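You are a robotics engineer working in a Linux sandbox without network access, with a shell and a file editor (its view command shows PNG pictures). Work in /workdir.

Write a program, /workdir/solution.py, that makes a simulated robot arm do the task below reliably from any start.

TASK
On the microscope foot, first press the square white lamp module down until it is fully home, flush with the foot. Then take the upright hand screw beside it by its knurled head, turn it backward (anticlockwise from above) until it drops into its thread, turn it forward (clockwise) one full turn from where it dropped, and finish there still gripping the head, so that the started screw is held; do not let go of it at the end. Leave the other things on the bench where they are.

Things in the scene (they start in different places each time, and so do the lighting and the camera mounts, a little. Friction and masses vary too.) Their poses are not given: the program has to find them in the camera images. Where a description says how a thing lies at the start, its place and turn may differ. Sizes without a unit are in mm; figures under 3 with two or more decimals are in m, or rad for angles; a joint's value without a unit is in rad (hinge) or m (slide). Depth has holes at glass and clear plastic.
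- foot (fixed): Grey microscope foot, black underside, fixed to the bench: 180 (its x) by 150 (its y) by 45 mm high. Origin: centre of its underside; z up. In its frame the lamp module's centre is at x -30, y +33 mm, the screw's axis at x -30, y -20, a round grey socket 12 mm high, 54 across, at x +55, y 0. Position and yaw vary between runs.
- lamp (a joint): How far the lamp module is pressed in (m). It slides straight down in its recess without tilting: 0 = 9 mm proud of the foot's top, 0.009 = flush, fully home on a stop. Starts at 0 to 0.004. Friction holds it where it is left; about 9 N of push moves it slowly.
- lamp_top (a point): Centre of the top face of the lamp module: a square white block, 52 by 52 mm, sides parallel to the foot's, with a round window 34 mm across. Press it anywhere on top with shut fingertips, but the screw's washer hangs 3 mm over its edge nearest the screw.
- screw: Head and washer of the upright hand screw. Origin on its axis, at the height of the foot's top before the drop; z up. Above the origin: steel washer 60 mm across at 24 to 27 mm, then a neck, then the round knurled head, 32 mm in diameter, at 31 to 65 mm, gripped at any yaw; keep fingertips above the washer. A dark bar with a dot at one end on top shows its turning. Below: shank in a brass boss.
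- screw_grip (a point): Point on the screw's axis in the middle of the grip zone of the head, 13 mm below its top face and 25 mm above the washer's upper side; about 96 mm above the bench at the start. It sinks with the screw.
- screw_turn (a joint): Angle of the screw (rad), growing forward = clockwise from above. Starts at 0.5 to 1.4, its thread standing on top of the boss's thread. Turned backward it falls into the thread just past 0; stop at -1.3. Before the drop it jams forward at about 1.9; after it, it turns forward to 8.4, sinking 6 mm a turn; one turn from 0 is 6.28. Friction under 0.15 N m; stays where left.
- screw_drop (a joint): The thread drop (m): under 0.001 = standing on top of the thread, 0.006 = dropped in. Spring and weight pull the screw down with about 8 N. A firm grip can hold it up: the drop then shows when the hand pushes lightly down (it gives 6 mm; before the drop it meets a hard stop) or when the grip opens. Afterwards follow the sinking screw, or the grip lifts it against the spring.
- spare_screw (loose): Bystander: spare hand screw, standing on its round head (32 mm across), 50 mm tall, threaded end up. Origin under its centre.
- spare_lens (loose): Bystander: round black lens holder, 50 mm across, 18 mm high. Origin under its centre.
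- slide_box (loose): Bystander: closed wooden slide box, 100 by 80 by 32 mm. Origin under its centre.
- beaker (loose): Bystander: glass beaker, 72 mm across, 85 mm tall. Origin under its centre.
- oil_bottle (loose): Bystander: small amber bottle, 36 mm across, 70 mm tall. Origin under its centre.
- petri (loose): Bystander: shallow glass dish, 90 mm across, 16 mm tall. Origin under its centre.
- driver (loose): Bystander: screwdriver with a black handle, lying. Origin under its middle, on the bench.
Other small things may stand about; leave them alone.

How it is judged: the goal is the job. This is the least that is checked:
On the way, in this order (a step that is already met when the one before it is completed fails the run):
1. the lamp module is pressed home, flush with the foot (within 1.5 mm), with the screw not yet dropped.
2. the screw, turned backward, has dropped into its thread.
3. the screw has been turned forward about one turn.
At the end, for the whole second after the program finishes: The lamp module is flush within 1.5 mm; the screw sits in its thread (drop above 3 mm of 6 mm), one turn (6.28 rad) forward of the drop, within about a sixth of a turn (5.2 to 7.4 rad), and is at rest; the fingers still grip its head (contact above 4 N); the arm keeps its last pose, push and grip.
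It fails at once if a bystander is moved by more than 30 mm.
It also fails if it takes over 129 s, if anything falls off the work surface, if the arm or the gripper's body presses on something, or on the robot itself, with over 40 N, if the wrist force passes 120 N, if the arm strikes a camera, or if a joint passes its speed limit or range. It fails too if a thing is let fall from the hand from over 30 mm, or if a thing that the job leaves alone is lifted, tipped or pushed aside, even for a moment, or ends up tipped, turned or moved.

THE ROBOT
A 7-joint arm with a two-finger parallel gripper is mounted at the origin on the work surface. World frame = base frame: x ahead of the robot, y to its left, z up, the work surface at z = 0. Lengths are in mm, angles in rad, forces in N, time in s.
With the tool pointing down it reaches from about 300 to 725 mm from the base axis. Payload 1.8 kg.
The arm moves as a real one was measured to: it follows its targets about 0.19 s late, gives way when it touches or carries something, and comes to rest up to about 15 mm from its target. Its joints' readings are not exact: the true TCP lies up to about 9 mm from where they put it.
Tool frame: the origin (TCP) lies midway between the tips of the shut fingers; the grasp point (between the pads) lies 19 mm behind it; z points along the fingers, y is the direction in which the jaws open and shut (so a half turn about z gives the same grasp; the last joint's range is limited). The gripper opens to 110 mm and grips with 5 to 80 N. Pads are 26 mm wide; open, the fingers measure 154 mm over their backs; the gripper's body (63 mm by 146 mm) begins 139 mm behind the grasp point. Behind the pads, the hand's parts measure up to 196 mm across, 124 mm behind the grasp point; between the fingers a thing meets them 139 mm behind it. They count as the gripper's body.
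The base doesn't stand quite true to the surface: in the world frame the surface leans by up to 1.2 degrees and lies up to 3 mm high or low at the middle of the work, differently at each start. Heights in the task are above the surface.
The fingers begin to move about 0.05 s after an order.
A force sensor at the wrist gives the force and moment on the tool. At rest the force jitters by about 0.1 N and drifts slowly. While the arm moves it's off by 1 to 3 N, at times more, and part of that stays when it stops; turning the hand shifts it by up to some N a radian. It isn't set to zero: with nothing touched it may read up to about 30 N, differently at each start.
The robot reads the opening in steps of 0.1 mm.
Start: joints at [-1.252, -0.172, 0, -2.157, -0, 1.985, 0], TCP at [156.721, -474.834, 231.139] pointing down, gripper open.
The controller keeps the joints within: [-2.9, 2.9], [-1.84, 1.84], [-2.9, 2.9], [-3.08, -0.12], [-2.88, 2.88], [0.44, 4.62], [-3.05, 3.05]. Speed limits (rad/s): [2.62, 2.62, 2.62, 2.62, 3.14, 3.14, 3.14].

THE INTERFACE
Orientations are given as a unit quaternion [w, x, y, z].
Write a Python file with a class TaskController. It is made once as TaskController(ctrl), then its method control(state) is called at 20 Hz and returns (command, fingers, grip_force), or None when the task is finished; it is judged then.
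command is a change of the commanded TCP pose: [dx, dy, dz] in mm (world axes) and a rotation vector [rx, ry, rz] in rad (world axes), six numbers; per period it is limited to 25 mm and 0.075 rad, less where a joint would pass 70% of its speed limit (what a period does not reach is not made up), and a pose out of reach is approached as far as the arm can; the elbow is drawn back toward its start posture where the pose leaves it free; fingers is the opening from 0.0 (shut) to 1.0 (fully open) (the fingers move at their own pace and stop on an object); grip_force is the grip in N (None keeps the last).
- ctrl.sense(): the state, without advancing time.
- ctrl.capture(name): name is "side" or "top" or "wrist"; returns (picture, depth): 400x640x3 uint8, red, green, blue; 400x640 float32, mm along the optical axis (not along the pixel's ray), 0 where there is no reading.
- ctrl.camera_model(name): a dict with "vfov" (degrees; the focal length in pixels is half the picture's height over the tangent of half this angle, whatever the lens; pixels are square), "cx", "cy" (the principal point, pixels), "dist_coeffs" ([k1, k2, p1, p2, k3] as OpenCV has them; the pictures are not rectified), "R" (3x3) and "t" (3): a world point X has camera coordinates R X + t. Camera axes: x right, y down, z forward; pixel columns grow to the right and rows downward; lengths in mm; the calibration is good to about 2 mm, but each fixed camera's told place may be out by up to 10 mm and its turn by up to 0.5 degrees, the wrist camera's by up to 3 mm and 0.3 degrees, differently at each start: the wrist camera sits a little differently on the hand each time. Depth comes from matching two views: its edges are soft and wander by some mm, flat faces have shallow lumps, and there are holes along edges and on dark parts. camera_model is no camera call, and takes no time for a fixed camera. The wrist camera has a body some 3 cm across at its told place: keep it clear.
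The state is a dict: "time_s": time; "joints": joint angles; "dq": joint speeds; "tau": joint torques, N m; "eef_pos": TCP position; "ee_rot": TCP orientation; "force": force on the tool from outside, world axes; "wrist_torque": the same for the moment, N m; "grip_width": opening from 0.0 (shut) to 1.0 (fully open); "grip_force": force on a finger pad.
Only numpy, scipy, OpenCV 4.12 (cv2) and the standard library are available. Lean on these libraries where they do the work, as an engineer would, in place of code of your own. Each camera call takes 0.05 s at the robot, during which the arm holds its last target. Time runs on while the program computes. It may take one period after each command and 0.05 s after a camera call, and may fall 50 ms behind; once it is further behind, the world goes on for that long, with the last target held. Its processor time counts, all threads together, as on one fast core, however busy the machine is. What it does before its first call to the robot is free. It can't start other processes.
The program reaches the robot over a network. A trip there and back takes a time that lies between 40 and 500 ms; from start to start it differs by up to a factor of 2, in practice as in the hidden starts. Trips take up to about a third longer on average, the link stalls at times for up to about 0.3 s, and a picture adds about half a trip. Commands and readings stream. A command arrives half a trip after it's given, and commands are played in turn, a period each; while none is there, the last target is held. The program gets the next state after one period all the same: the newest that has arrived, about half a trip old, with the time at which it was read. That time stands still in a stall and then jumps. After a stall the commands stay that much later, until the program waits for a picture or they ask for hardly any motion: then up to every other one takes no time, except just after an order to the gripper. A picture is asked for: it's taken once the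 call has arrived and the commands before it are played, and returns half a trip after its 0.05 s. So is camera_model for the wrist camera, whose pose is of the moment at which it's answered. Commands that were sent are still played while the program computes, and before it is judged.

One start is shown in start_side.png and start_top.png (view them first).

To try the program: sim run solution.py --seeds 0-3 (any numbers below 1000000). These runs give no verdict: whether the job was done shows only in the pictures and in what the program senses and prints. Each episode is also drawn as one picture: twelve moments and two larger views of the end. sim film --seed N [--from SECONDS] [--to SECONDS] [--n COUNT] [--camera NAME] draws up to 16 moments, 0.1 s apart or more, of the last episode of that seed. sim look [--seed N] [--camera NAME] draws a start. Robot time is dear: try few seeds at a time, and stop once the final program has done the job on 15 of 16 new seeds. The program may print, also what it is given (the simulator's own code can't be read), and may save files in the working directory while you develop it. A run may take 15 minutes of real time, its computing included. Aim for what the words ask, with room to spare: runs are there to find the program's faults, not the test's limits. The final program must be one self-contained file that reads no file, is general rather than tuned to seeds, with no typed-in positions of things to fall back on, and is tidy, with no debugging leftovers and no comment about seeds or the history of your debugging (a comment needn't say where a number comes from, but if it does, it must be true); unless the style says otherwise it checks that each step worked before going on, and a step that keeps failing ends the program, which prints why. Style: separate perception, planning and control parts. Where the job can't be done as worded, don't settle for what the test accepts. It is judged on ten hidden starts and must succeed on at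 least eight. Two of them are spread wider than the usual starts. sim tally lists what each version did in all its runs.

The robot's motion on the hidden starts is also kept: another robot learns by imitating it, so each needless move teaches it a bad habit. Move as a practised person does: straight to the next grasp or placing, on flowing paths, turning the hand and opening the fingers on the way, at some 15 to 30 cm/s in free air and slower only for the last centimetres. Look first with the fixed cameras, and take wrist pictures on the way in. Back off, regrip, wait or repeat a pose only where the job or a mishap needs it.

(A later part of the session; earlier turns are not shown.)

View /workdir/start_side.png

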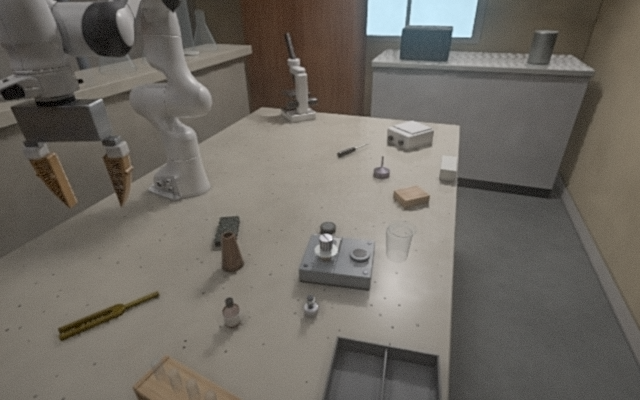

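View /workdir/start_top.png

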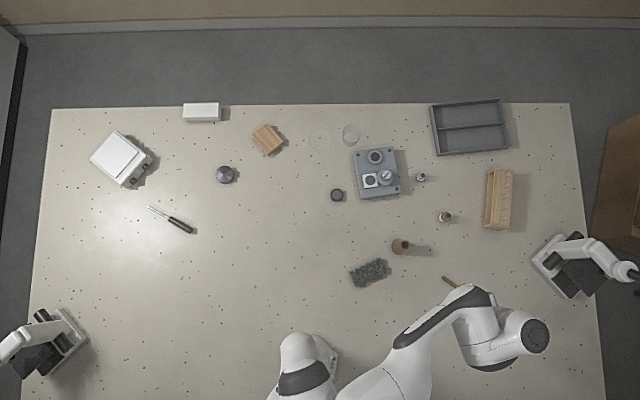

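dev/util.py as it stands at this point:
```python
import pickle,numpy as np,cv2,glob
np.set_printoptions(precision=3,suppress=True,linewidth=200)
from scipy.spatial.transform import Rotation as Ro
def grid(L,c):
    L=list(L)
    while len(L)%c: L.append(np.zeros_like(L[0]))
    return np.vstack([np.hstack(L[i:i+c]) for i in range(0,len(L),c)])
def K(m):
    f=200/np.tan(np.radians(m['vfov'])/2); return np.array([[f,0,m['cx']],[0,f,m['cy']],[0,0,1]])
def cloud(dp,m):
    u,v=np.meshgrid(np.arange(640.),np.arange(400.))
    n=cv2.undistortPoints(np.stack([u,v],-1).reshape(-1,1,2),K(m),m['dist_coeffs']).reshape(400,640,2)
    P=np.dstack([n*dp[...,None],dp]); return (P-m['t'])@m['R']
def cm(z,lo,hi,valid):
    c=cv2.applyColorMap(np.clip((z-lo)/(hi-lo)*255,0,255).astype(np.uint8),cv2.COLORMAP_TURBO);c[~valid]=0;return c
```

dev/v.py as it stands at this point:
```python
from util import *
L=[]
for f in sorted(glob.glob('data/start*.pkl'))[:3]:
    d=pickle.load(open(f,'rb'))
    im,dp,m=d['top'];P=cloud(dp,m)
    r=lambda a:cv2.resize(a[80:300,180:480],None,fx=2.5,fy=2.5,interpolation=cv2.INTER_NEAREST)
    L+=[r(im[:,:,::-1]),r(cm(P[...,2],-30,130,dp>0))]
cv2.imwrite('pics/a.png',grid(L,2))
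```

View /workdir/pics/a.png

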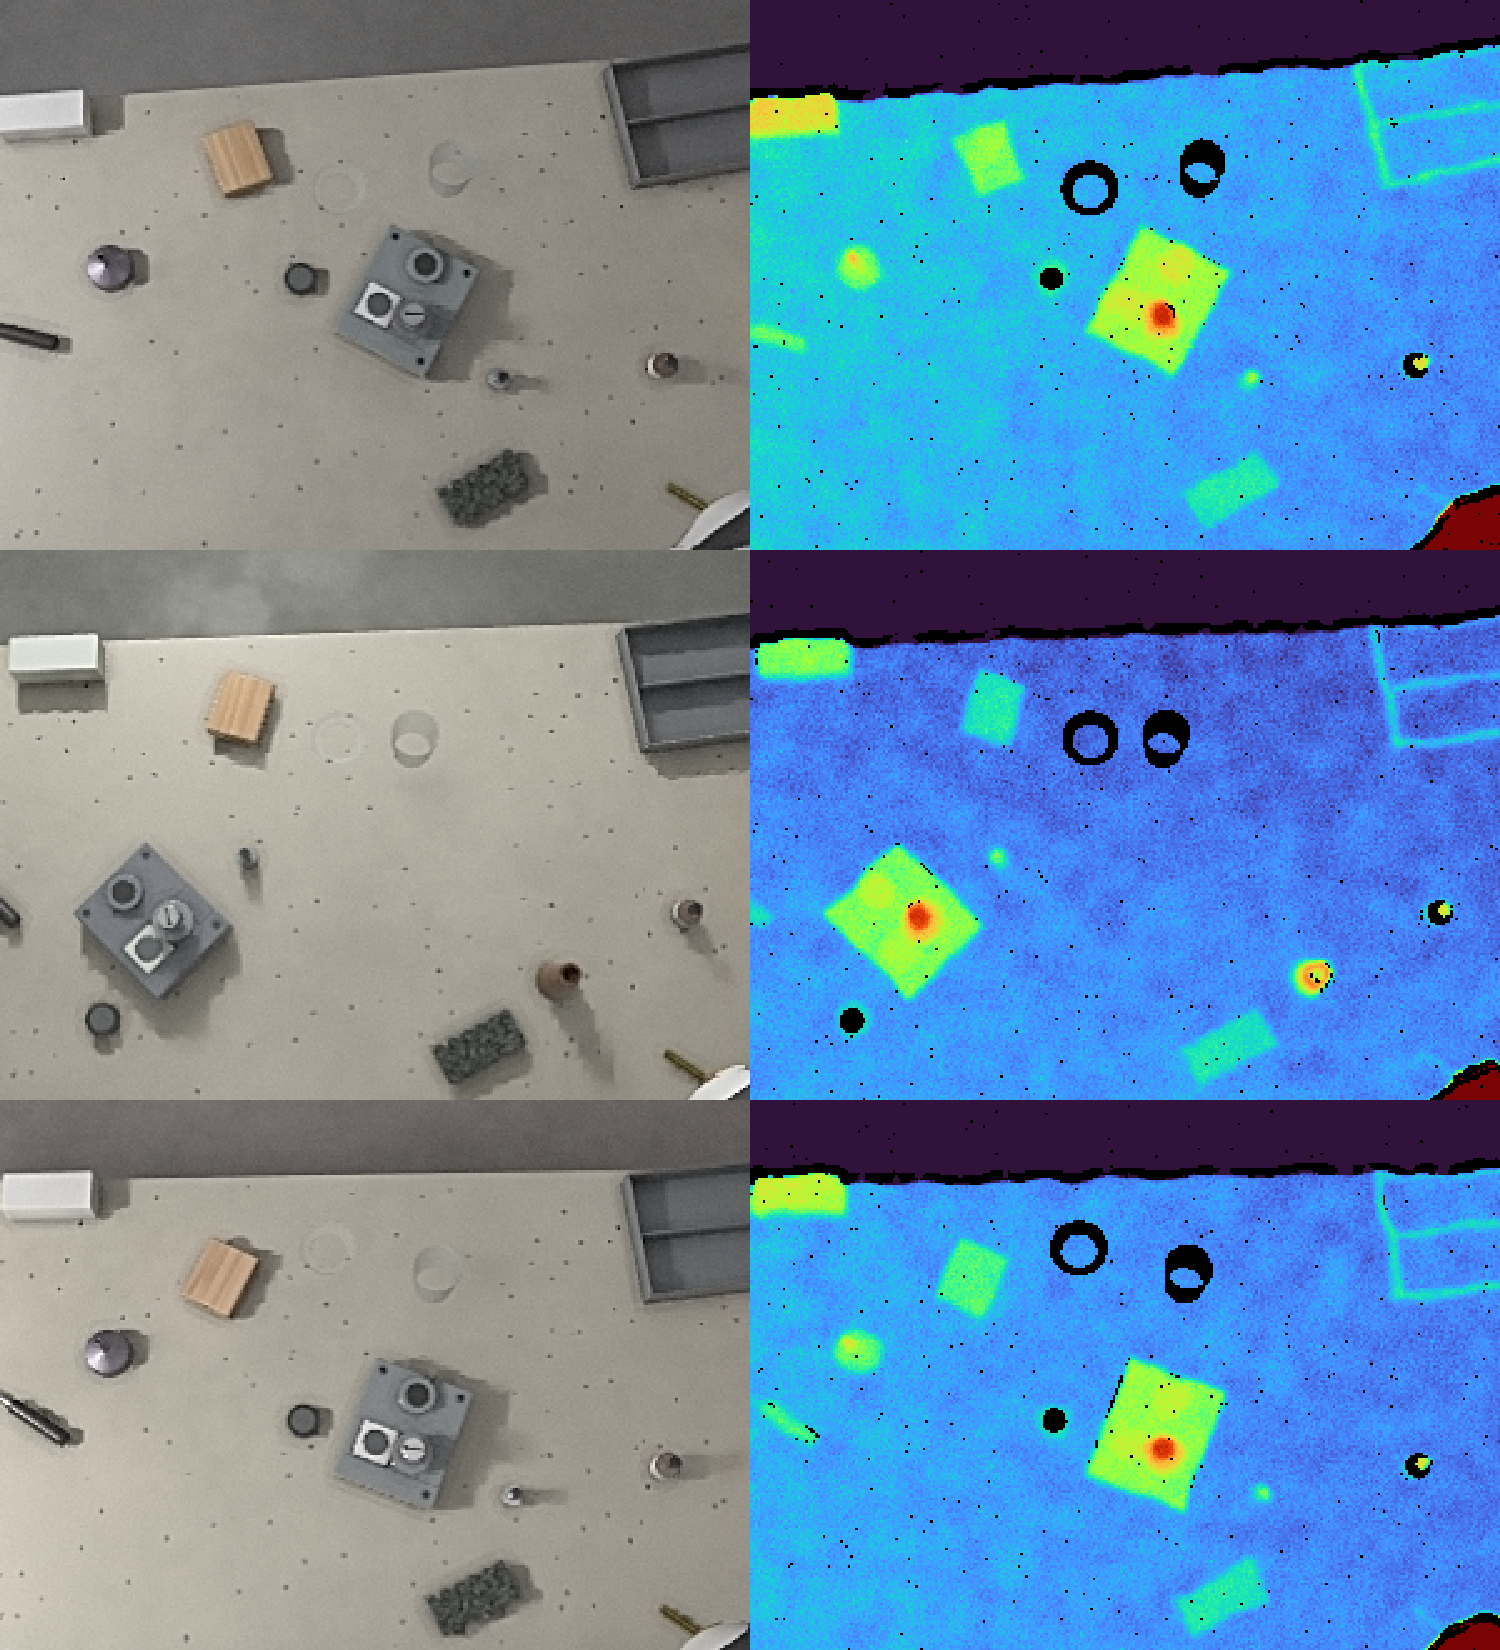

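```bash
cd /workdir; cat > dev/coarse.py <<'E'
import numpy as np,cv2
from util import *
def model(x,y):
    h=np.where((abs(x)<90)&(abs(y)<75),45.,0.)
    h=np.where(np.hypot(x-55,y)<27,57.,h)
    h=np.where((abs(x+30)<26)&(abs(y-33)<26),52.,h)
    r=np.hypot(x+30,y+20)
    return np.where(r<16,110.,np.where(r<30,72.,h))
def find(dp,m):
    P=cloud(dp,m)[dp>0]
    r=np.hypot(P[:,0],P[:,1]);P=P[(r<900)&(P[:,0]>100)&(abs(P[:,2])<160)]
    Q=P[::7];A=np.c_[Q[:,:2],np.ones(len(Q))];c=np.array([0,0,np.median(Q[:,2])])
    for tol in (25,12,6,5):
        k=abs(A@c-Q[:,2])<tol;c=np.linalg.lstsq(A[k],Q[k,2],rcond=None)[0]
    h=P[:,2]-P[:,:2]@c[:2]-c[2]
    cell=5.;ij=((P[:,:2]-[100,-900])/cell).astype(int);sh=(160,360)
    idx=ij[:,0]*sh[1]+ij[:,1]
    S=np.bincount(idx,h,sh[0]*sh[1]).reshape(sh).astype(np.float32);N=np.bincount(idx,None,sh[0]*sh[1]).reshape(sh).astype(np.float32)
    H=cv2.GaussianBlur(S,(0,0),.7)/(cv2.GaussianBlur(N,(0,0),.7)+1e-3)
    g=np.arange(-24,25)*cell;X,Y=np.meshgrid(g,g,indexing='ij');best=[]
    for a in np.radians(np.arange(-180,180,5)):
        T=cv2.GaussianBlur(model(X*np.cos(a)+Y*np.sin(a),-X*np.sin(a)+Y*np.cos(a)).astype(np.float32),(0,0),.9)
        e=cv2.matchTemplate(H,T,cv2.TM_SQDIFF);v,_,l,_=cv2.minMaxLoc(e)
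        best.append((np.sqrt(v/T.size),100+(l[1]+24.5)*cell,-900+(l[0]+24.5)*cell,a))
    best.sort();return best[0],c
if __name__=='__main__':
  import time
  for f in sorted(glob.glob('data/start*.pkl')):
    d=pickle.load(open(f,'rb'));t=time.time();b,c=find(*d['top'][1:]);print(np.array(b),c,time.time()-t)
E
python3 dev/coarse.py
cat > dev/probe.py <<'E'
import sys;sys.path.insert(0,'/workdir/dev')
from coarse import *
def Rd(y): return Ro.from_euler('z',y)*Ro.from_euler('x',np.pi)
class TaskController:
    def __init__(s, ctrl):
        s.c=ctrl;s.g=s.run();s.log=[];s.pics=[];s.f=1.;s.ph=''
    def control(s, st):
        s.st=st
        try: cmd=next(s.g)
        except StopIteration:
            pickle.dump((s.log,s.pics,s.b),open('/workdir/data/probe_%d_%d.pkl'%(s.b[1],s.b[2]),'wb'));return None
        s.log.append((s.ph,st,s.p.copy(),s.y,s.f));return cmd,s.f,30
    def move(s,p,y,T):
        p0,y0=s.p.copy(),s.y;n=int(T*20)
        for i in range(1,n+1):
            u=i/n;u=u*u*(3-2*u);q=p0+(np.array(p)-p0)*u;z=y0+(y-y0)*u
            c=np.r_[q-s.p,0,0,z-s.y];s.p=q;s.y=z;yield c
    def wait(s,T): yield from s.move(s.p,s.y,T)
    def pic(s):
        im,dp=s.c.capture('wrist');st=s.c.sense();s.pics.append((im,dp,s.c.camera_model('wrist'),st))
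    def run(s):
        im,dp=s.c.capture('top');b,c=find(dp,s.c.camera_model('top'));s.b=b;print(b,c)
        s.p=s.st['eef_pos'].copy();s.y=-1.252
        a=b[3];R=np.array([[np.cos(a),-np.sin(a)],[np.sin(a),np.cos(a)]]);o=np.array(b[1:3])
        L=o+R@[-30,38];S=o+R@[-30,-20];az=np.arctan2(S[1],S[0])
        s.ph='go';yield from s.move([*L,190],az+1.3,3.5);yield from s.wait(1.5);s.pic()
        s.ph='shut';s.f=0;yield from s.wait(2);s.pic()
        s.ph='over';s.f=.6;yield from s.move([*S,135],s.y,1);yield from s.wait(1.5);s.pic()
        s.ph='back';yield from s.move(s.p,az+2.7,1.6);yield from s.wait(1);s.pic()
        s.ph='fwd';yield from s.move(s.p,az-2.7,6);yield from s.wait(1);s.pic()
        s.ph='small'
        for d in ([3,0,0],[0,3,0],[0,0,3],[-6,0,0],[0,-6,0],[0,0,-6]):
            yield from s.move(s.p+d,s.y,.3);yield from s.wait(.7)
E
sim run dev/probe.py --seeds 0-1; ls data pics
```

```text
[   4.542  582.5   -122.5     -0.611] [0.007 0.015 3.848] 0.3076436519622803
[  4.44  482.5   282.5     0.785] [-0.019  0.006  6.668] 0.24549484252929688
[   5.044  532.5   -117.5     -0.436] [-0.002  0.013  3.176] 0.24297785758972168
[   5.125  587.5   -132.5      0.349] [ 0.019 -0.    -6.881] 0.24466991424560547
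[  5.452 552.5   -77.5    -0.873] [-0.015 -0.004  6.219] 0.23444223403930664
[  4.918 542.5   197.5    -0.175] [ -0.002   0.017 -12.16 ] 0.21001195907592773
[  4.793 632.5    27.5    -0.349] [-0.014 -0.003  7.272] 0.24622225761413574
[  5.884 597.5   212.5    -0.611] [  0.014   0.015 -10.184] 0.2457900047302246
seed 0: ran (33.28 s, 0.09 s of it while the program computed)
  peaks (forces smoothed over 0.04 s; joint_speed as a share of its limit): {'wrist_N': 1.18, 'joint_speed': 0.43}
  printed:
    (np.float64(5.043738308696627), 532.5, -117.5, np.float64(-0.4363323129985824)) [-0.002  0.013  3.176]
seed 1: ran (31.61 s, 0.08 s of it while the program computed)
  peaks (forces smoothed over 0.04 s; joint_speed as a share of its limit): {'wrist_N': 0.75, 'joint_speed': 0.43}
  printed:
    (np.float64(4.439819253312286), 482.5, 282.5, np.float64(0.7853981633974483)) [-0.019  0.006  6.668]
seed 0 drawn, picture: /workdir/pics/film_10_0.png
seed 1 drawn, picture: /workdir/pics/film_10_1.png
2 run
data:
probe_482_282.pkl
probe_532_-117.pkl
start00.pkl
start01.pkl
start02.pkl
start03.pkl
start04.pkl
start05.pkl
start06.pkl
start07.pkl

pics:
S.png
T.png
W.png
a.png
film_10_0.png
film_10_1.png
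```

```bash
cd /workdir; cat > dev/v.py <<'E'
from util import *
L=[]
for f in sorted(glob.glob('data/probe*.pkl')):
    log,pics,b=pickle.load(open(f,'rb'))
    for im,dp,m,st in pics[:3]:
        P=cloud(dp,m);L+=[im[:,:,::-1],cm(P[...,2],20,130,dp>0)]
cv2.imwrite('pics/a.png',grid(L[:6],2));cv2.imwrite('pics/b.png',grid(L[6:],2))
for i,(ph,st,p,y,f) in enumerate(log):
    if i%4==0:
        R=Ro.from_quat(st['ee_rot'],scalar_first=True);e=(R*(Ro.from_euler('z',y)*Ro.from_euler('x',np.pi)).inv()).as_rotvec()
        print(ph,i,'%.2f'%st['time_s'],p.round(1),(st['eef_pos']-p).round(1),e,'q7 %.2f'%st['joints'][6],st['force'].round(1),R.inv().apply(st['force']).round(1),st['wrist_torque'].round(2),'%.2f'%st['grip_width'])
E
python3 dev/v.py
```

View /workdir/pics/a.png

View /workdir/pics/b.png

```text
go 0 0.00 [ 157.2 -475.1  232. ] [-0.2 -0.2  0. ] [-0.002 -0.001 -0.001] q7 0.00 [  5.8  11.2 -18.8] [-8.9 -9.  18.7] [ 0.36 -0.01  0.11] 1.00
go 4 0.78 [ 162.3 -469.4  231.4] [-5.3 -5.9  0.6] [-0.002 -0.001 -0.033] q7 -0.00 [  5.6  11.4 -18.8] [-9.1 -8.9 18.8] [0.37 0.   0.12] 1.00
go 8 1.01 [ 173.5 -457.   230.1] [-16.5 -18.4   1.9] [-0.002 -0.001 -0.105] q7 0.00 [  5.8  11.2 -18.9] [-8.9 -9.  18.9] [ 0.35 -0.01  0.1 ] 1.00
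go 12 1.22 [ 190.  -438.6  228.2] [-32.8 -36.7   3.8] [-0.002 -0.001 -0.209] q7 -0.00 [  5.7  11.2 -18.8] [-8.9 -8.9 18.8] [0.36 0.02 0.1 ] 1.00
go 16 1.40 [ 211.  -415.3  225.8] [-49.9 -58.7   6.2] [-0.002 -0.    -0.329] q7 -0.00 [  5.4  11.8 -19.2] [-9.4 -9.  19.1] [0.36 0.03 0.11] 1.00
go 20 1.54 [ 235.7 -387.9  222.9] [-68.3 -83.1   8.3] [-0.001  0.001 -0.454] q7 -0.02 [  5.1  11.2 -18.7] [-8.6 -8.7 18.6] [0.29 0.04 0.1 ] 1.00
go 24 1.81 [ 263.2 -357.3  219.8] [-76.7 -95.5   7.7] [ 0.004  0.01  -0.514] q7 -0.09 [  4.8  11.3 -19.3] [-7.6 -9.6 19.3] [ 0.28 -0.    0.09] 1.00
go 28 2.02 [ 292.8 -324.4  216.3] [ -86.1 -105.1    9.3] [ 0.003  0.018 -0.572] q7 -0.16 [  4.7  11.  -18.6] [ -6.1 -10.3  18.6] [0.27 0.   0.08] 1.00
go 32 2.17 [ 323.6 -290.2  212.8] [-100.  -119.1   11.5] [ 0.001  0.022 -0.657] q7 -0.22 [  4.   11.1 -19.1] [ -5.4 -10.5  19.1] [ 0.25 -0.02  0.06] 1.00
go 36 2.40 [ 354.8 -255.5  209.2] [-100.8 -117.5   12.2] [ 0.002  0.027 -0.662] q7 -0.32 [  3.9  11.  -19.3] [ -3.1 -11.2  19.3] [ 0.22 -0.01  0.05] 1.00
go 40 2.62 [ 385.6 -221.3  205.7] [-100.  -115.9   12.3] [-0.     0.027 -0.659] q7 -0.42 [  3.4  10.6 -19. ] [ -1.2 -11.1  19. ] [ 0.2  -0.05  0.03] 1.00
go 44 2.76 [ 415.1 -188.4  202.2] [-108.1 -124.4   13.3] [-0.003  0.026 -0.711] q7 -0.49 [  4.   11.6 -19.6] [  0.5 -12.3  19.6] [ 0.17 -0.05  0.02] 1.00
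go 48 2.99 [ 442.7 -157.9  199.1] [ -99.8 -114.    12.5] [-0.006  0.023 -0.657] q7 -0.61 [  2.8   9.  -18.9] [ 2.3 -9.2 18.8] [ 0.14 -0.08 -0.01] 1.00
go 52 3.22 [ 467.3 -130.4  196.2] [ -94.4 -103.5   14.1] [-0.012  0.016 -0.613] q7 -0.70 [  2.7   9.4 -18.2] [ 3.9 -9.2 18. ] [ 0.21 -0.11 -0.02] 1.00
go 56 3.36 [ 488.3 -107.1  193.8] [-100.9 -108.1   14.7] [-0.015  0.011 -0.632] q7 -0.76 [  2.1   8.2 -18.8] [ 4.1 -7.7 18.7] [ 0.09 -0.04 -0.02] 1.00
go 60 3.61 [504.8 -88.7 191.9] [-86.3 -86.9  10.2] [-0.016  0.007 -0.515] q7 -0.87 [  2.1   9.2 -20.2] [ 6.1 -7.5 20.1] [ 0.13 -0.09 -0.04] 1.00
go 64 3.79 [516.1 -76.3 190.6] [-73.  -70.5   8.8] [-0.012  0.005 -0.433] q7 -0.95 [  2.5   8.  -18.6] [ 6.7 -5.3 18.5] [ 0.12 -0.13 -0.05] 1.00
go 68 3.96 [521.1 -70.6 190. ] [-58.  -52.8   7.3] [-0.004  0.004 -0.341] q7 -1.02 [  2.4   8.5 -19. ] [ 7.5 -4.9 19. ] [ 0.08 -0.15 -0.06] 1.00
go 72 4.20 [521.4 -70.4 190. ] [-33.9 -24.2   4.4] [ 0.009  0.004 -0.194] q7 -1.10 [  3.1   7.3 -18.3] [ 7.5 -2.2 18.4] [ 0.07 -0.19 -0.07] 1.00
go 76 4.38 [521.4 -70.4 190. ] [-20.3  -9.1   2.5] [ 0.013  0.004 -0.11 ] q7 -1.14 [  2.1   7.8 -19. ] [ 7.4 -2.7 19.1] [ 0.03 -0.2  -0.07] 1.00
go 80 4.59 [521.4 -70.4 190. ] [-9.6  2.2  0.8] [ 0.013  0.005 -0.046] q7 -1.18 [  3.2   7.4 -19.2] [ 7.8 -1.  19.3] [ 0.04 -0.22 -0.08] 1.00
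go 84 4.73 [521.4 -70.4 190. ] [-5.8  6.   0. ] [ 0.014  0.005 -0.025] q7 -1.19 [  3.1   7.3 -18.7] [ 7.6 -0.8 18.8] [ 0.05 -0.23 -0.07] 1.00
go 88 4.97 [521.4 -70.4 190. ] [-4.4  5.5 -0.2] [ 0.014  0.005 -0.018] q7 -1.19 [  2.8   7.1 -18.8] [ 7.4 -1.  18.9] [-0.01 -0.2  -0.07] 1.00
go 92 5.20 [521.4 -70.4 190. ] [-4.4  4.8 -0. ] [ 0.014  0.005 -0.018] q7 -1.19 [  2.5   7.  -19.1] [ 7.1 -1.2 19.2] [-0.01 -0.19 -0.07] 1.00
go 96 5.33 [521.4 -70.4 190. ] [-4.4  4.9  0.1] [ 0.014  0.005 -0.017] q7 -1.19 [  2.8   7.1 -19.1] [ 7.3 -1.  19.1] [-0.01 -0.2  -0.07] 1.00
shut 100 5.60 [521.4 -70.4 190. ] [-4.3  5.   0.2] [ 0.014  0.004 -0.016] q7 -1.19 [  2.5   6.9 -19. ] [ 7.  -1.1 19.1] [-0.01 -0.2  -0.07] 1.00
shut 104 6.98 [521.4 -70.4 190. ] [-4.3  5.1  0.2] [ 0.015  0.004 -0.014] q7 -1.19 [  2.7   7.1 -18.8] [ 7.3 -1.1 18.9] [ 0.   -0.2  -0.08] 1.00
shut 108 7.12 [521.4 -70.4 190. ] [-4.3  5.2  0.2] [ 0.015  0.004 -0.014] q7 -1.19 [  2.7   6.9 -19. ] [ 7.1 -0.9 19.1] [ 0.   -0.19 -0.08] 1.00
shut 112 7.38 [521.4 -70.4 190. ] [-4.4  5.1  0.2] [ 0.015  0.004 -0.014] q7 -1.19 [  2.8   6.9 -18.9] [ 7.2 -0.8 18.9] [-0.   -0.21 -0.08] 0.74
shut 116 7.59 [521.4 -70.4 190. ] [-4.4  5.1  0.2] [ 0.015  0.004 -0.014] q7 -1.19 [  2.8   7.1 -18.9] [ 7.3 -0.9 19. ] [-0.   -0.2  -0.07] 0.05
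shut 120 7.78 [521.4 -70.4 190. ] [-4.4  5.1  0.2] [ 0.015  0.004 -0.013] q7 -1.19 [  2.8   7.2 -18.9] [ 7.4 -1.  19. ] [ 0.   -0.2  -0.08] 0.00
shut 124 7.98 [521.4 -70.4 190. ] [-4.4  5.1  0.2] [ 0.015  0.004 -0.013] q7 -1.19 [  3.    7.1 -19. ] [ 7.4 -0.8 19.1] [-0.   -0.2  -0.07] 0.00
shut 128 8.15 [521.4 -70.4 190. ] [-4.4  5.1  0.2] [ 0.015  0.004 -0.013] q7 -1.19 [  2.8   7.3 -18.8] [ 7.5 -1.  18.9] [ 0.   -0.21 -0.07] 0.00
shut 132 8.38 [521.4 -70.4 190. ] [-4.4  5.1  0.2] [ 0.015  0.004 -0.012] q7 -1.19 [  2.8   7.3 -18.9] [ 7.5 -1.1 19. ] [-0.01 -0.2  -0.07] 0.00
shut 136 8.57 [521.4 -70.4 190. ] [-4.4  5.1  0.2] [ 0.015  0.004 -0.012] q7 -1.19 [  2.8   7.  -18.9] [ 7.3 -0.9 19. ] [-0.01 -0.2  -0.06] 0.00
over 140 8.78 [521.2 -70.8 189.6] [-4.2  5.5  0.6] [ 0.016  0.004 -0.012] q7 -1.19 [  2.9   7.2 -19. ] [ 7.5 -0.9 19.1] [-0.01 -0.2  -0.07] 0.00
over 144 10.18 [517.5 -78.6 181.4] [-0.5 13.4  8.7] [ 0.016  0.004 -0.011] q7 -1.19 [  2.8   7.  -19. ] [ 7.2 -0.8 19.1] [-0.   -0.2  -0.06] 0.00
over 148 10.39 [510.9 -92.7 166.6] [ 6.1 27.5 23.5] [ 0.016  0.004 -0.011] q7 -1.19 [  2.8   7.1 -19.1] [ 7.3 -0.9 19.2] [-0.   -0.2  -0.07] 0.00
over 152 10.60 [ 503.8 -108.1  150.5] [13.2 42.9 39.6] [ 0.016  0.004 -0.011] q7 -1.19 [  3.    7.2 -18.5] [ 7.5 -0.7 18.6] [ 0.01 -0.19 -0.06] 0.21
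over 156 10.79 [ 498.3 -119.8  138.3] [18.1 51.3 50.2] [ 0.015  0.007 -0.014] q7 -1.20 [  2.2   7.1 -18.4] [ 7.1 -1.5 18.4] [ 0.06 -0.19 -0.07] 0.59
over 160 11.01 [ 496.9 -122.9  135. ] [18.1 42.1 42.9] [ 0.015  0.006 -0.017] q7 -1.22 [  3.    7.1 -18.5] [ 7.5 -0.8 18.6] [ 0.03 -0.24 -0.07] 0.60
over 164 11.21 [ 496.9 -122.9  135. ] [11.8 27.3 25.5] [ 0.015  0.008 -0.017] q7 -1.24 [  2.6   7.7 -19.3] [ 7.8 -1.4 19.4] [-0.   -0.21 -0.07] 0.60
over 168 11.38 [ 496.9 -122.9  135. ] [ 5.8 15.2 11.9] [ 0.016  0.009 -0.017] q7 -1.27 [  2.5   6.7 -19. ] [ 6.9 -0.9 19.1] [-0.02 -0.2  -0.07] 0.60
over 172 11.61 [ 496.9 -122.9  135. ] [0.6 6.3 2.2] [ 0.016  0.011 -0.017] q7 -1.29 [  2.3   6.6 -19.1] [ 6.7 -1.  19.1] [-0.06 -0.18 -0.08] 0.60
over 176 11.78 [ 496.9 -122.9  135. ] [0.3 5.9 1.6] [ 0.016  0.011 -0.017] q7 -1.29 [  3.1   7.1 -18.7] [ 7.6 -0.6 18.8] [ 0.01 -0.22 -0.07] 0.60
over 180 11.95 [ 496.9 -122.9  135. ] [0.5 5.9 1.7] [ 0.016  0.011 -0.017] q7 -1.29 [  3.    7.2 -18.9] [ 7.6 -0.7 19. ] [ 0.   -0.22 -0.07] 0.60
over 184 12.18 [ 496.9 -122.9  135. ] [0.5 5.9 1.7] [ 0.016  0.01  -0.017] q7 -1.29 [  2.9   7.3 -18.7] [ 7.6 -0.8 18.8] [-0.   -0.22 -0.08] 0.60
over 188 12.40 [ 496.9 -122.9  135. ] [0.5 5.9 1.7] [ 0.016  0.01  -0.017] q7 -1.29 [  2.8   7.2 -18.6] [ 7.5 -0.9 18.7] [-0.   -0.22 -0.08] 0.60
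back 192 13.71 [ 496.9 -122.9  135. ] [0.5 5.9 1.6] [ 0.016  0.011 -0.051] q7 -1.29 [  2.9   7.2 -18.7] [ 7.5 -0.8 18.7] [ 0.   -0.22 -0.07] 0.60
back 196 13.93 [ 496.9 -122.9  135. ] [0.5 5.9 1.7] [ 0.015  0.012 -0.188] q7 -1.29 [  3.    7.1 -18.5] [ 7.5 -0.7 18.6] [ 0.   -0.21 -0.08] 0.60
back 200 14.12 [ 496.9 -122.9  135. ] [0.5 5.8 1.7] [ 0.014  0.013 -0.399] q7 -1.29 [  3.    7.  -18.7] [ 7.4 -0.6 18.8] [ 0.   -0.22 -0.08] 0.60
back 204 14.27 [ 496.9 -122.9  135. ] [0.5 5.9 1.6] [ 0.012  0.015 -0.642] q7 -1.30 [  2.6   6.9 -18.6] [ 7.1 -0.9 18.7] [ 0.   -0.21 -0.08] 0.60
back 208 14.45 [ 496.9 -122.9  135. ] [0.5 5.9 1.6] [ 0.011  0.017 -0.841] q7 -1.36 [  2.8   7.  -18.9] [ 7.3 -0.3 19. ] [ 0.   -0.22 -0.08] 0.60
back 212 14.69 [ 496.9 -122.9  135. ] [0.5 5.9 1.6] [ 0.011  0.017 -0.891] q7 -1.54 [  3.2   6.6 -18.8] [ 6.9  1.6 18.9] [-0.01 -0.26 -0.08] 0.60
back 216 14.90 [ 496.9 -122.9  135. ] [0.5 5.8 1.7] [ 0.011  0.017 -0.847] q7 -1.77 [  3.3   5.9 -19. ] [ 5.7  3.2 19.1] [ 0.01 -0.3  -0.08] 0.60
back 220 15.10 [ 496.9 -122.9  135. ] [0.4 5.5 1.6] [ 0.012  0.015 -0.683] q7 -2.02 [  4.2   6.6 -18.4] [ 5.3  5.6 18.4] [ 0.04 -0.33 -0.07] 0.60
back 224 15.32 [ 496.9 -122.9  135. ] [0.2 4.7 1.6] [ 0.014  0.014 -0.41 ] q7 -2.30 [  4.6   6.  -19.2] [ 2.8  6.9 19.3] [ 0.08 -0.36 -0.06] 0.60
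back 228 15.53 [ 496.9 -122.9  135. ] [0.1 4.4 1.6] [ 0.015  0.012 -0.204] q7 -2.51 [  5.5   5.7 -19.1] [ 0.5  7.8 19.1] [ 0.1  -0.39 -0.04] 0.60
back 232 15.72 [ 496.9 -122.9  135. ] [0.1 4.4 1.7] [ 0.016  0.011 -0.071] q7 -2.64 [  6.5   6.  -18.7] [-1.   8.7 18.7] [ 0.13 -0.41 -0.02] 0.60
back 236 15.92 [ 496.9 -122.9  135. ] [0.2 4.5 1.6] [ 0.016  0.01  -0.028] q7 -2.68 [  6.1   6.  -18.9] [-1.   8.5 19. ] [ 0.14 -0.4  -0.03] 0.60
back 240 16.07 [ 496.9 -122.9  135. ] [0.1 4.4 1.6] [ 0.016  0.01  -0.021] q7 -2.69 [  6.1   6.1 -18.7] [-1.   8.5 18.8] [ 0.14 -0.4  -0.03] 0.60
fwd 244 17.43 [ 496.9 -122.9  135. ] [0.1 4.4 1.6] [ 0.016  0.01  -0.008] q7 -2.69 [  6.2   6.1 -19. ] [-1.1  8.5 19. ] [ 0.14 -0.41 -0.02] 0.60
fwd 248 17.64 [ 496.9 -122.9  135. ] [0.1 4.4 1.6] [0.016 0.01  0.035] q7 -2.69 [  6.2   6.  -18.8] [-1.2  8.5 18.8] [ 0.14 -0.4  -0.02] 0.60
fwd 252 17.84 [ 496.9 -122.9  135. ] [0.1 4.4 1.7] [0.017 0.009 0.11 ] q7 -2.69 [  6.1   6.2 -18.9] [-1.   8.6 18.9] [ 0.13 -0.4  -0.03] 0.60
fwd 256 17.98 [ 496.9 -122.9  135. ] [0.1 4.4 1.6] [0.017 0.009 0.214] q7 -2.69 [  6.1   6.2 -19. ] [-1.   8.5 19. ] [ 0.14 -0.41 -0.03] 0.60
fwd 260 18.23 [ 496.9 -122.9  135. ] [0.1 4.4 1.6] [0.018 0.008 0.329] q7 -2.67 [  5.9   5.5 -18.9] [-1.2  8.  18.9] [ 0.13 -0.4  -0.02] 0.60
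fwd 264 18.38 [ 496.9 -122.9  135. ] [0.1 4.5 1.6] [0.018 0.006 0.451] q7 -2.64 [  6.1   6.1 -18.5] [-0.7  8.5 18.5] [ 0.13 -0.4  -0.02] 0.60
fwd 268 18.64 [ 496.9 -122.9  135. ] [0.1 4.4 1.6] [0.019 0.006 0.522] q7 -2.53 [  5.4   6.1 -18.8] [ 0.7  8.1 18.9] [ 0.11 -0.39 -0.03] 0.60
fwd 272 18.82 [ 496.9 -122.9  135. ] [0.1 4.4 1.7] [0.019 0.005 0.625] q7 -2.44 [  5.5   6.4 -18.9] [ 1.7  8.1 19. ] [ 0.09 -0.39 -0.03] 0.60
fwd 276 19.03 [ 496.9 -122.9  135. ] [0.1 4.4 1.6] [0.019 0.004 0.704] q7 -2.30 [  5.    5.8 -18.8] [ 2.5  7.2 18.9] [ 0.07 -0.37 -0.05] 0.60
fwd 280 19.22 [ 496.9 -122.9  135. ] [0.1 4.4 1.6] [0.02  0.003 0.788] q7 -2.16 [  4.5   6.1 -18.3] [ 4.   6.3 18.4] [ 0.05 -0.36 -0.06] 0.60
fwd 284 19.43 [ 496.9 -122.9  135. ] [0.1 4.4 1.6] [0.02  0.003 0.832] q7 -1.96 [  4.    6.3 -18.7] [ 5.4  5.  18.8] [ 0.04 -0.32 -0.08] 0.60
fwd 288 19.62 [ 496.9 -122.9  135. ] [0.1 4.4 1.6] [0.02  0.002 0.9  ] q7 -1.77 [  3.9   6.5 -18.9] [ 6.3  3.8 18.9] [ 0.02 -0.3  -0.07] 0.60
fwd 292 19.84 [ 496.9 -122.9  135. ] [0.1 4.2 1.7] [0.02  0.002 0.914] q7 -1.53 [  2.8   6.4 -19.3] [ 6.7  1.1 19.3] [ 0.   -0.26 -0.07] 0.60
fwd 296 20.00 [ 496.9 -122.9  135. ] [0.1 4.2 1.6] [0.02  0.001 0.996] q7 -1.34 [  3.1   7.3 -19. ] [ 7.7 -0.3 19.1] [-0.   -0.22 -0.07] 0.60
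fwd 300 20.24 [ 496.9 -122.9  135. ] [0.1 4.2 1.7] [0.02  0.002 0.969] q7 -1.05 [  2.2   7.7 -18.8] [ 6.9 -3.5 18.9] [ 0.01 -0.17 -0.06] 0.60
fwd 304 20.43 [ 496.9 -122.9  135. ] [0.3 4.1 1.7] [0.019 0.001 1.004] q7 -0.81 [  2.5   8.6 -18.8] [ 6.7 -5.6 18.9] [ 0.02 -0.14 -0.05] 0.60
fwd 308 20.64 [ 496.9 -122.9  135. ] [0.4 4.1 1.7] [0.019 0.001 0.988] q7 -0.53 [  2.8   8.7 -18.9] [ 5.1 -7.3 19. ] [ 0.07 -0.09 -0.03] 0.60
fwd 312 20.82 [ 496.9 -122.9  135. ] [0.5 4.  1.7] [0.019 0.001 1.007] q7 -0.28 [  2.3   9.6 -18.6] [ 2.8 -9.3 18.7] [ 0.1  -0.07 -0.01] 0.60
fwd 316 20.99 [ 496.9 -122.9  135. ] [0.5 4.  1.7] [0.019 0.001 1.04 ] q7 -0.06 [  3.    9.9 -18.5] [  1.2 -10.1  18.7] [ 0.14 -0.06  0.01] 0.60
fwd 320 21.24 [ 496.9 -122.9  135. ] [0.5 4.  1.8] [0.018 0.001 0.952] q7 0.28 [  4.3  11.  -18.5] [ -1.5 -11.5  18.6] [ 0.2  -0.05  0.06] 0.60
fwd 324 21.40 [ 496.9 -122.9  135. ] [0.5 4.  1.7] [0.018 0.001 0.978] q7 0.49 [  4.5  12.  -18.8] [ -4.5 -11.8  19. ] [ 0.25 -0.07  0.06] 0.60
fwd 328 21.62 [ 496.9 -122.9  135. ] [0.5 4.  1.7] [0.018 0.002 0.906] q7 0.78 [  5.4  11.6 -18.7] [ -6.9 -10.5  18.8] [ 0.29 -0.09  0.08] 0.60
fwd 332 21.84 [ 496.9 -122.9  135. ] [0.4 4.  1.7] [0.018 0.003 0.837] q7 1.06 [  6.6  11.6 -18.3] [-9.3 -9.4 18.4] [ 0.33 -0.11  0.1 ] 0.60
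fwd 336 22.03 [ 496.9 -122.9  135. ] [0.4 4.  1.7] [0.018 0.003 0.791] q7 1.29 [  6.3  11.4 -18.2] [-11.   -6.8  18.3] [ 0.37 -0.15  0.11] 0.60
fwd 340 22.15 [ 496.9 -122.9  135. ] [0.4 4.  1.7] [0.018 0.003 0.821] q7 1.43 [  6.8  11.1 -19.1] [-11.6  -5.7  19.1] [ 0.36 -0.17  0.11] 0.60
fwd 344 22.42 [ 496.9 -122.9  135. ] [0.4 4.  1.7] [0.017 0.004 0.67 ] q7 1.73 [  7.2  10.5 -18.9] [-12.3  -2.7  19. ] [ 0.38 -0.23  0.11] 0.60
fwd 348 22.63 [ 496.9 -122.9  135. ] [0.5 4.1 1.7] [0.017 0.005 0.589] q7 1.93 [  7.4   9.7 -18.8] [-12.1  -0.9  18.8] [ 0.37 -0.27  0.1 ] 0.60
fwd 352 22.84 [ 496.9 -122.9  135. ] [0.4 3.8 1.7] [0.017 0.005 0.527] q7 2.08 [  8.4   9.7 -18.9] [-12.8   0.3  18.9] [ 0.36 -0.28  0.1 ] 0.60
fwd 356 23.00 [ 496.9 -122.9  135. ] [0.4 3.8 1.7] [0.017 0.006 0.458] q7 2.20 [  7.5   9.  -18.6] [-11.5   1.9  18.7] [ 0.34 -0.31  0.1 ] 0.60
fwd 360 23.22 [ 496.9 -122.9  135. ] [0.4 3.8 1.7] [0.016 0.007 0.326] q7 2.36 [  7.9   8.9 -18.6] [-11.3   3.4  18.7] [ 0.34 -0.33  0.09] 0.60
fwd 364 23.44 [ 496.9 -122.9  135. ] [0.4 3.8 1.7] [0.016 0.008 0.193] q7 2.50 [  7.8   8.8 -18.8] [-10.7   4.8  18.9] [ 0.33 -0.35  0.06] 0.60
fwd 368 23.63 [ 496.9 -122.9  135. ] [0.4 3.8 1.7] [0.015 0.009 0.106] q7 2.58 [  8.1   8.1 -18.9] [-10.3   4.9  18.9] [ 0.31 -0.37  0.06] 0.60
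fwd 372 23.79 [ 496.9 -122.9  135. ] [0.4 3.8 1.7] [0.015 0.009 0.056] q7 2.64 [  8.1   8.2 -18.7] [-10.    5.6  18.7] [ 0.3  -0.37  0.06] 0.60
fwd 376 24.02 [ 496.9 -122.9  135. ] [0.4 3.8 1.7] [0.015 0.009 0.018] q7 2.67 [  7.9   8.1 -19. ] [-9.6  5.9 19.1] [ 0.3  -0.38  0.06] 0.60
fwd 380 24.06 [ 496.9 -122.9  135. ] [0.4 3.8 1.7] [0.015 0.009 0.016] q7 2.67 [  7.9   7.9 -19.2] [-9.6  5.7 19.2] [ 0.3  -0.38  0.06] 0.60
small 384 25.68 [ 498.4 -122.9  135. ] [-1.1  3.8  1.7] [0.015 0.009 0.01 ] q7 2.68 [  8.1   7.8 -18.9] [-9.6  5.6 18.9] [ 0.29 -0.38  0.06] 0.60
small 388 25.78 [ 499.9 -122.9  135. ] [-2.6  3.8  1.7] [0.015 0.009 0.01 ] q7 2.68 [  8.2   8.  -18.8] [-9.8  5.8 18.9] [ 0.29 -0.38  0.06] 0.60
small 392 26.01 [ 499.9 -122.9  135. ] [-2.6  3.8  1.7] [0.015 0.009 0.01 ] q7 2.68 [  8.1   7.7 -19. ] [-9.6  5.5 19. ] [ 0.29 -0.39  0.05] 0.60
small 396 26.22 [ 499.9 -122.9  135. ] [-2.6  3.8  1.7] [0.015 0.009 0.01 ] q7 2.68 [  7.9   7.8 -18.9] [-9.5  5.7 19. ] [ 0.3  -0.38  0.06] 0.60
small 400 26.48 [ 499.9 -122.9  135. ] [-2.6  3.8  1.7] [0.015 0.009 0.009] q7 2.68 [  7.9   7.6 -18.9] [-9.4  5.5 18.9] [ 0.29 -0.38  0.06] 0.60
small 404 26.63 [ 499.9 -121.4  135. ] [-2.6  2.3  1.7] [0.015 0.01  0.009] q7 2.68 [  8.    7.8 -19.1] [-9.6  5.7 19.1] [ 0.29 -0.38  0.05] 0.60
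small 408 26.88 [ 499.9 -119.9  135. ] [-2.7  0.8  1.6] [0.015 0.01  0.009] q7 2.68 [  8.    7.7 -18.8] [-9.5  5.6 18.8] [ 0.28 -0.37  0.06] 0.60
small 412 26.92 [ 499.9 -119.9  135. ] [-2.6  0.8  1.6] [0.015 0.01  0.009] q7 2.68 [  8.    7.7 -18.9] [-9.5  5.5 19. ] [ 0.3  -0.37  0.06] 0.60
small 416 27.27 [ 499.9 -119.9  135. ] [-2.7  0.8  1.6] [0.015 0.01  0.009] q7 2.68 [  8.1   7.7 -18.8] [-9.6  5.5 18.8] [ 0.3  -0.37  0.05] 0.60
small 420 27.46 [ 499.9 -119.9  135. ] [-2.5  1.6  1.6] [0.015 0.01  0.009] q7 2.68 [  7.9   7.6 -18.9] [-9.4  5.5 18.9] [ 0.28 -0.37  0.06] 0.60
small 424 27.62 [ 499.9 -119.9  136.5] [-2.1  3.   0.1] [0.015 0.01  0.009] q7 2.69 [  7.9   7.8 -18.6] [-9.5  5.7 18.7] [ 0.31 -0.37  0.05] 0.60
small 428 27.85 [ 499.9 -119.9  138. ] [-2.   3.5 -1.4] [0.015 0.01  0.009] q7 2.69 [  7.6   7.8 -18.8] [-9.2  5.7 18.9] [ 0.29 -0.38  0.06] 0.60
small 432 28.05 [ 499.9 -119.9  138. ] [-2.1  3.3 -1.4] [0.015 0.01  0.009] q7 2.69 [  7.7   7.7 -18.7] [-9.2  5.6 18.8] [ 0.29 -0.37  0.06] 0.60
small 436 28.27 [ 499.9 -119.9  138. ] [-2.1  3.3 -1.4] [0.015 0.01  0.009] q7 2.69 [  7.8   7.7 -18.9] [-9.4  5.7 18.9] [ 0.3  -0.37  0.06] 0.60
small 440 28.42 [ 499.9 -119.9  138. ] [-2.   3.4 -1.4] [0.015 0.01  0.009] q7 2.69 [  7.6   7.9 -18.6] [-9.2  5.9 18.6] [ 0.29 -0.38  0.05] 0.60
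small 444 28.68 [ 496.9 -119.9  138. ] [ 0.9  3.4 -1.4] [0.015 0.01  0.009] q7 2.69 [  7.9   7.8 -18.7] [-9.4  5.7 18.8] [ 0.29 -0.38  0.06] 0.60
small 448 28.85 [ 493.9 -119.9  138. ] [ 4.   3.4 -1.4] [0.015 0.01  0.009] q7 2.69 [  8.    7.8 -18.8] [-9.6  5.7 18.9] [ 0.3  -0.37  0.04] 0.60
small 452 29.02 [ 493.9 -119.9  138. ] [ 4.   3.4 -1.4] [0.015 0.01  0.009] q7 2.69 [  7.8   7.9 -18.8] [-9.4  5.8 18.8] [ 0.3  -0.38  0.05] 0.60
small 456 29.22 [ 493.9 -119.9  138. ] [ 3.9  3.3 -1.4] [0.015 0.01  0.009] q7 2.69 [  8.    7.7 -19.2] [-9.5  5.6 19.2] [ 0.3  -0.38  0.04] 0.60
small 460 29.47 [ 493.9 -119.9  138. ] [ 3.7  2.4 -1.4] [0.015 0.01  0.007] q7 2.69 [  7.9   7.9 -18.7] [-9.5  5.8 18.7] [ 0.28 -0.37  0.06] 0.60
small 464 29.63 [ 493.9 -122.9  138. ] [ 3.5  5.1 -1.5] [0.015 0.01  0.006] q7 2.69 [  7.8   7.7 -19. ] [-9.3  5.6 19. ] [ 0.28 -0.37  0.05] 0.60
small 468 29.84 [ 493.9 -125.9  138. ] [ 3.5  8.2 -1.5] [0.015 0.01  0.006] q7 2.69 [  7.9   7.6 -18.9] [-9.4  5.5 19. ] [ 0.3  -0.38  0.06] 0.60
small 472 30.06 [ 493.9 -125.9  138. ] [ 3.5  8.3 -1.5] [0.015 0.01  0.006] q7 2.69 [  7.9   8.  -18.7] [-9.5  5.9 18.8] [ 0.29 -0.37  0.05] 0.60
small 476 30.15 [ 493.9 -125.9  138. ] [ 3.5  8.1 -1.5] [0.015 0.01  0.006] q7 2.69 [  7.8   7.9 -18.7] [-9.3  5.8 18.7] [ 0.31 -0.38  0.06] 0.60
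small 480 30.48 [ 493.9 -125.9  138. ] [ 2.5  3.8 -1.5] [ 0.016  0.01  -0.003] q7 2.69 [  7.9   7.6 -19. ] [-9.3  5.6 19. ] [ 0.27 -0.38  0.06] 0.60
small 484 30.68 [ 493.9 -125.9  135. ] [2.4 3.4 1.5] [ 0.016  0.01  -0.003] q7 2.69 [  8.1   7.7 -18.8] [-9.6  5.7 18.9] [ 0.29 -0.39  0.06] 0.60
small 488 30.83 [ 493.9 -125.9  132. ] [2.4 3.5 4.5] [ 0.016  0.01  -0.003] q7 2.69 [  8.2   7.9 -18.8] [-9.7  5.8 18.8] [ 0.28 -0.37  0.05] 0.60
small 492 31.07 [ 493.9 -125.9  132. ] [2.4 3.5 4.5] [ 0.016  0.01  -0.003] q7 2.69 [  8.    7.7 -18.7] [-9.4  5.7 18.7] [ 0.29 -0.39  0.05] 0.60
small 496 31.27 [ 493.9 -125.9  132. ] [2.2 3.5 4.3] [ 0.016  0.01  -0.003] q7 2.69 [  8.2   8.  -18.9] [-9.8  5.9 18.9] [ 0.29 -0.4   0.06] 0.60
small 500 31.40 [ 493.9 -125.9  132. ] [0.9 3.8 3.2] [ 0.016  0.013 -0.003] q7 2.69 [  7.9   7.7 -18.7] [-9.4  5.7 18.7] [ 0.29 -0.39  0.06] 0.60
```

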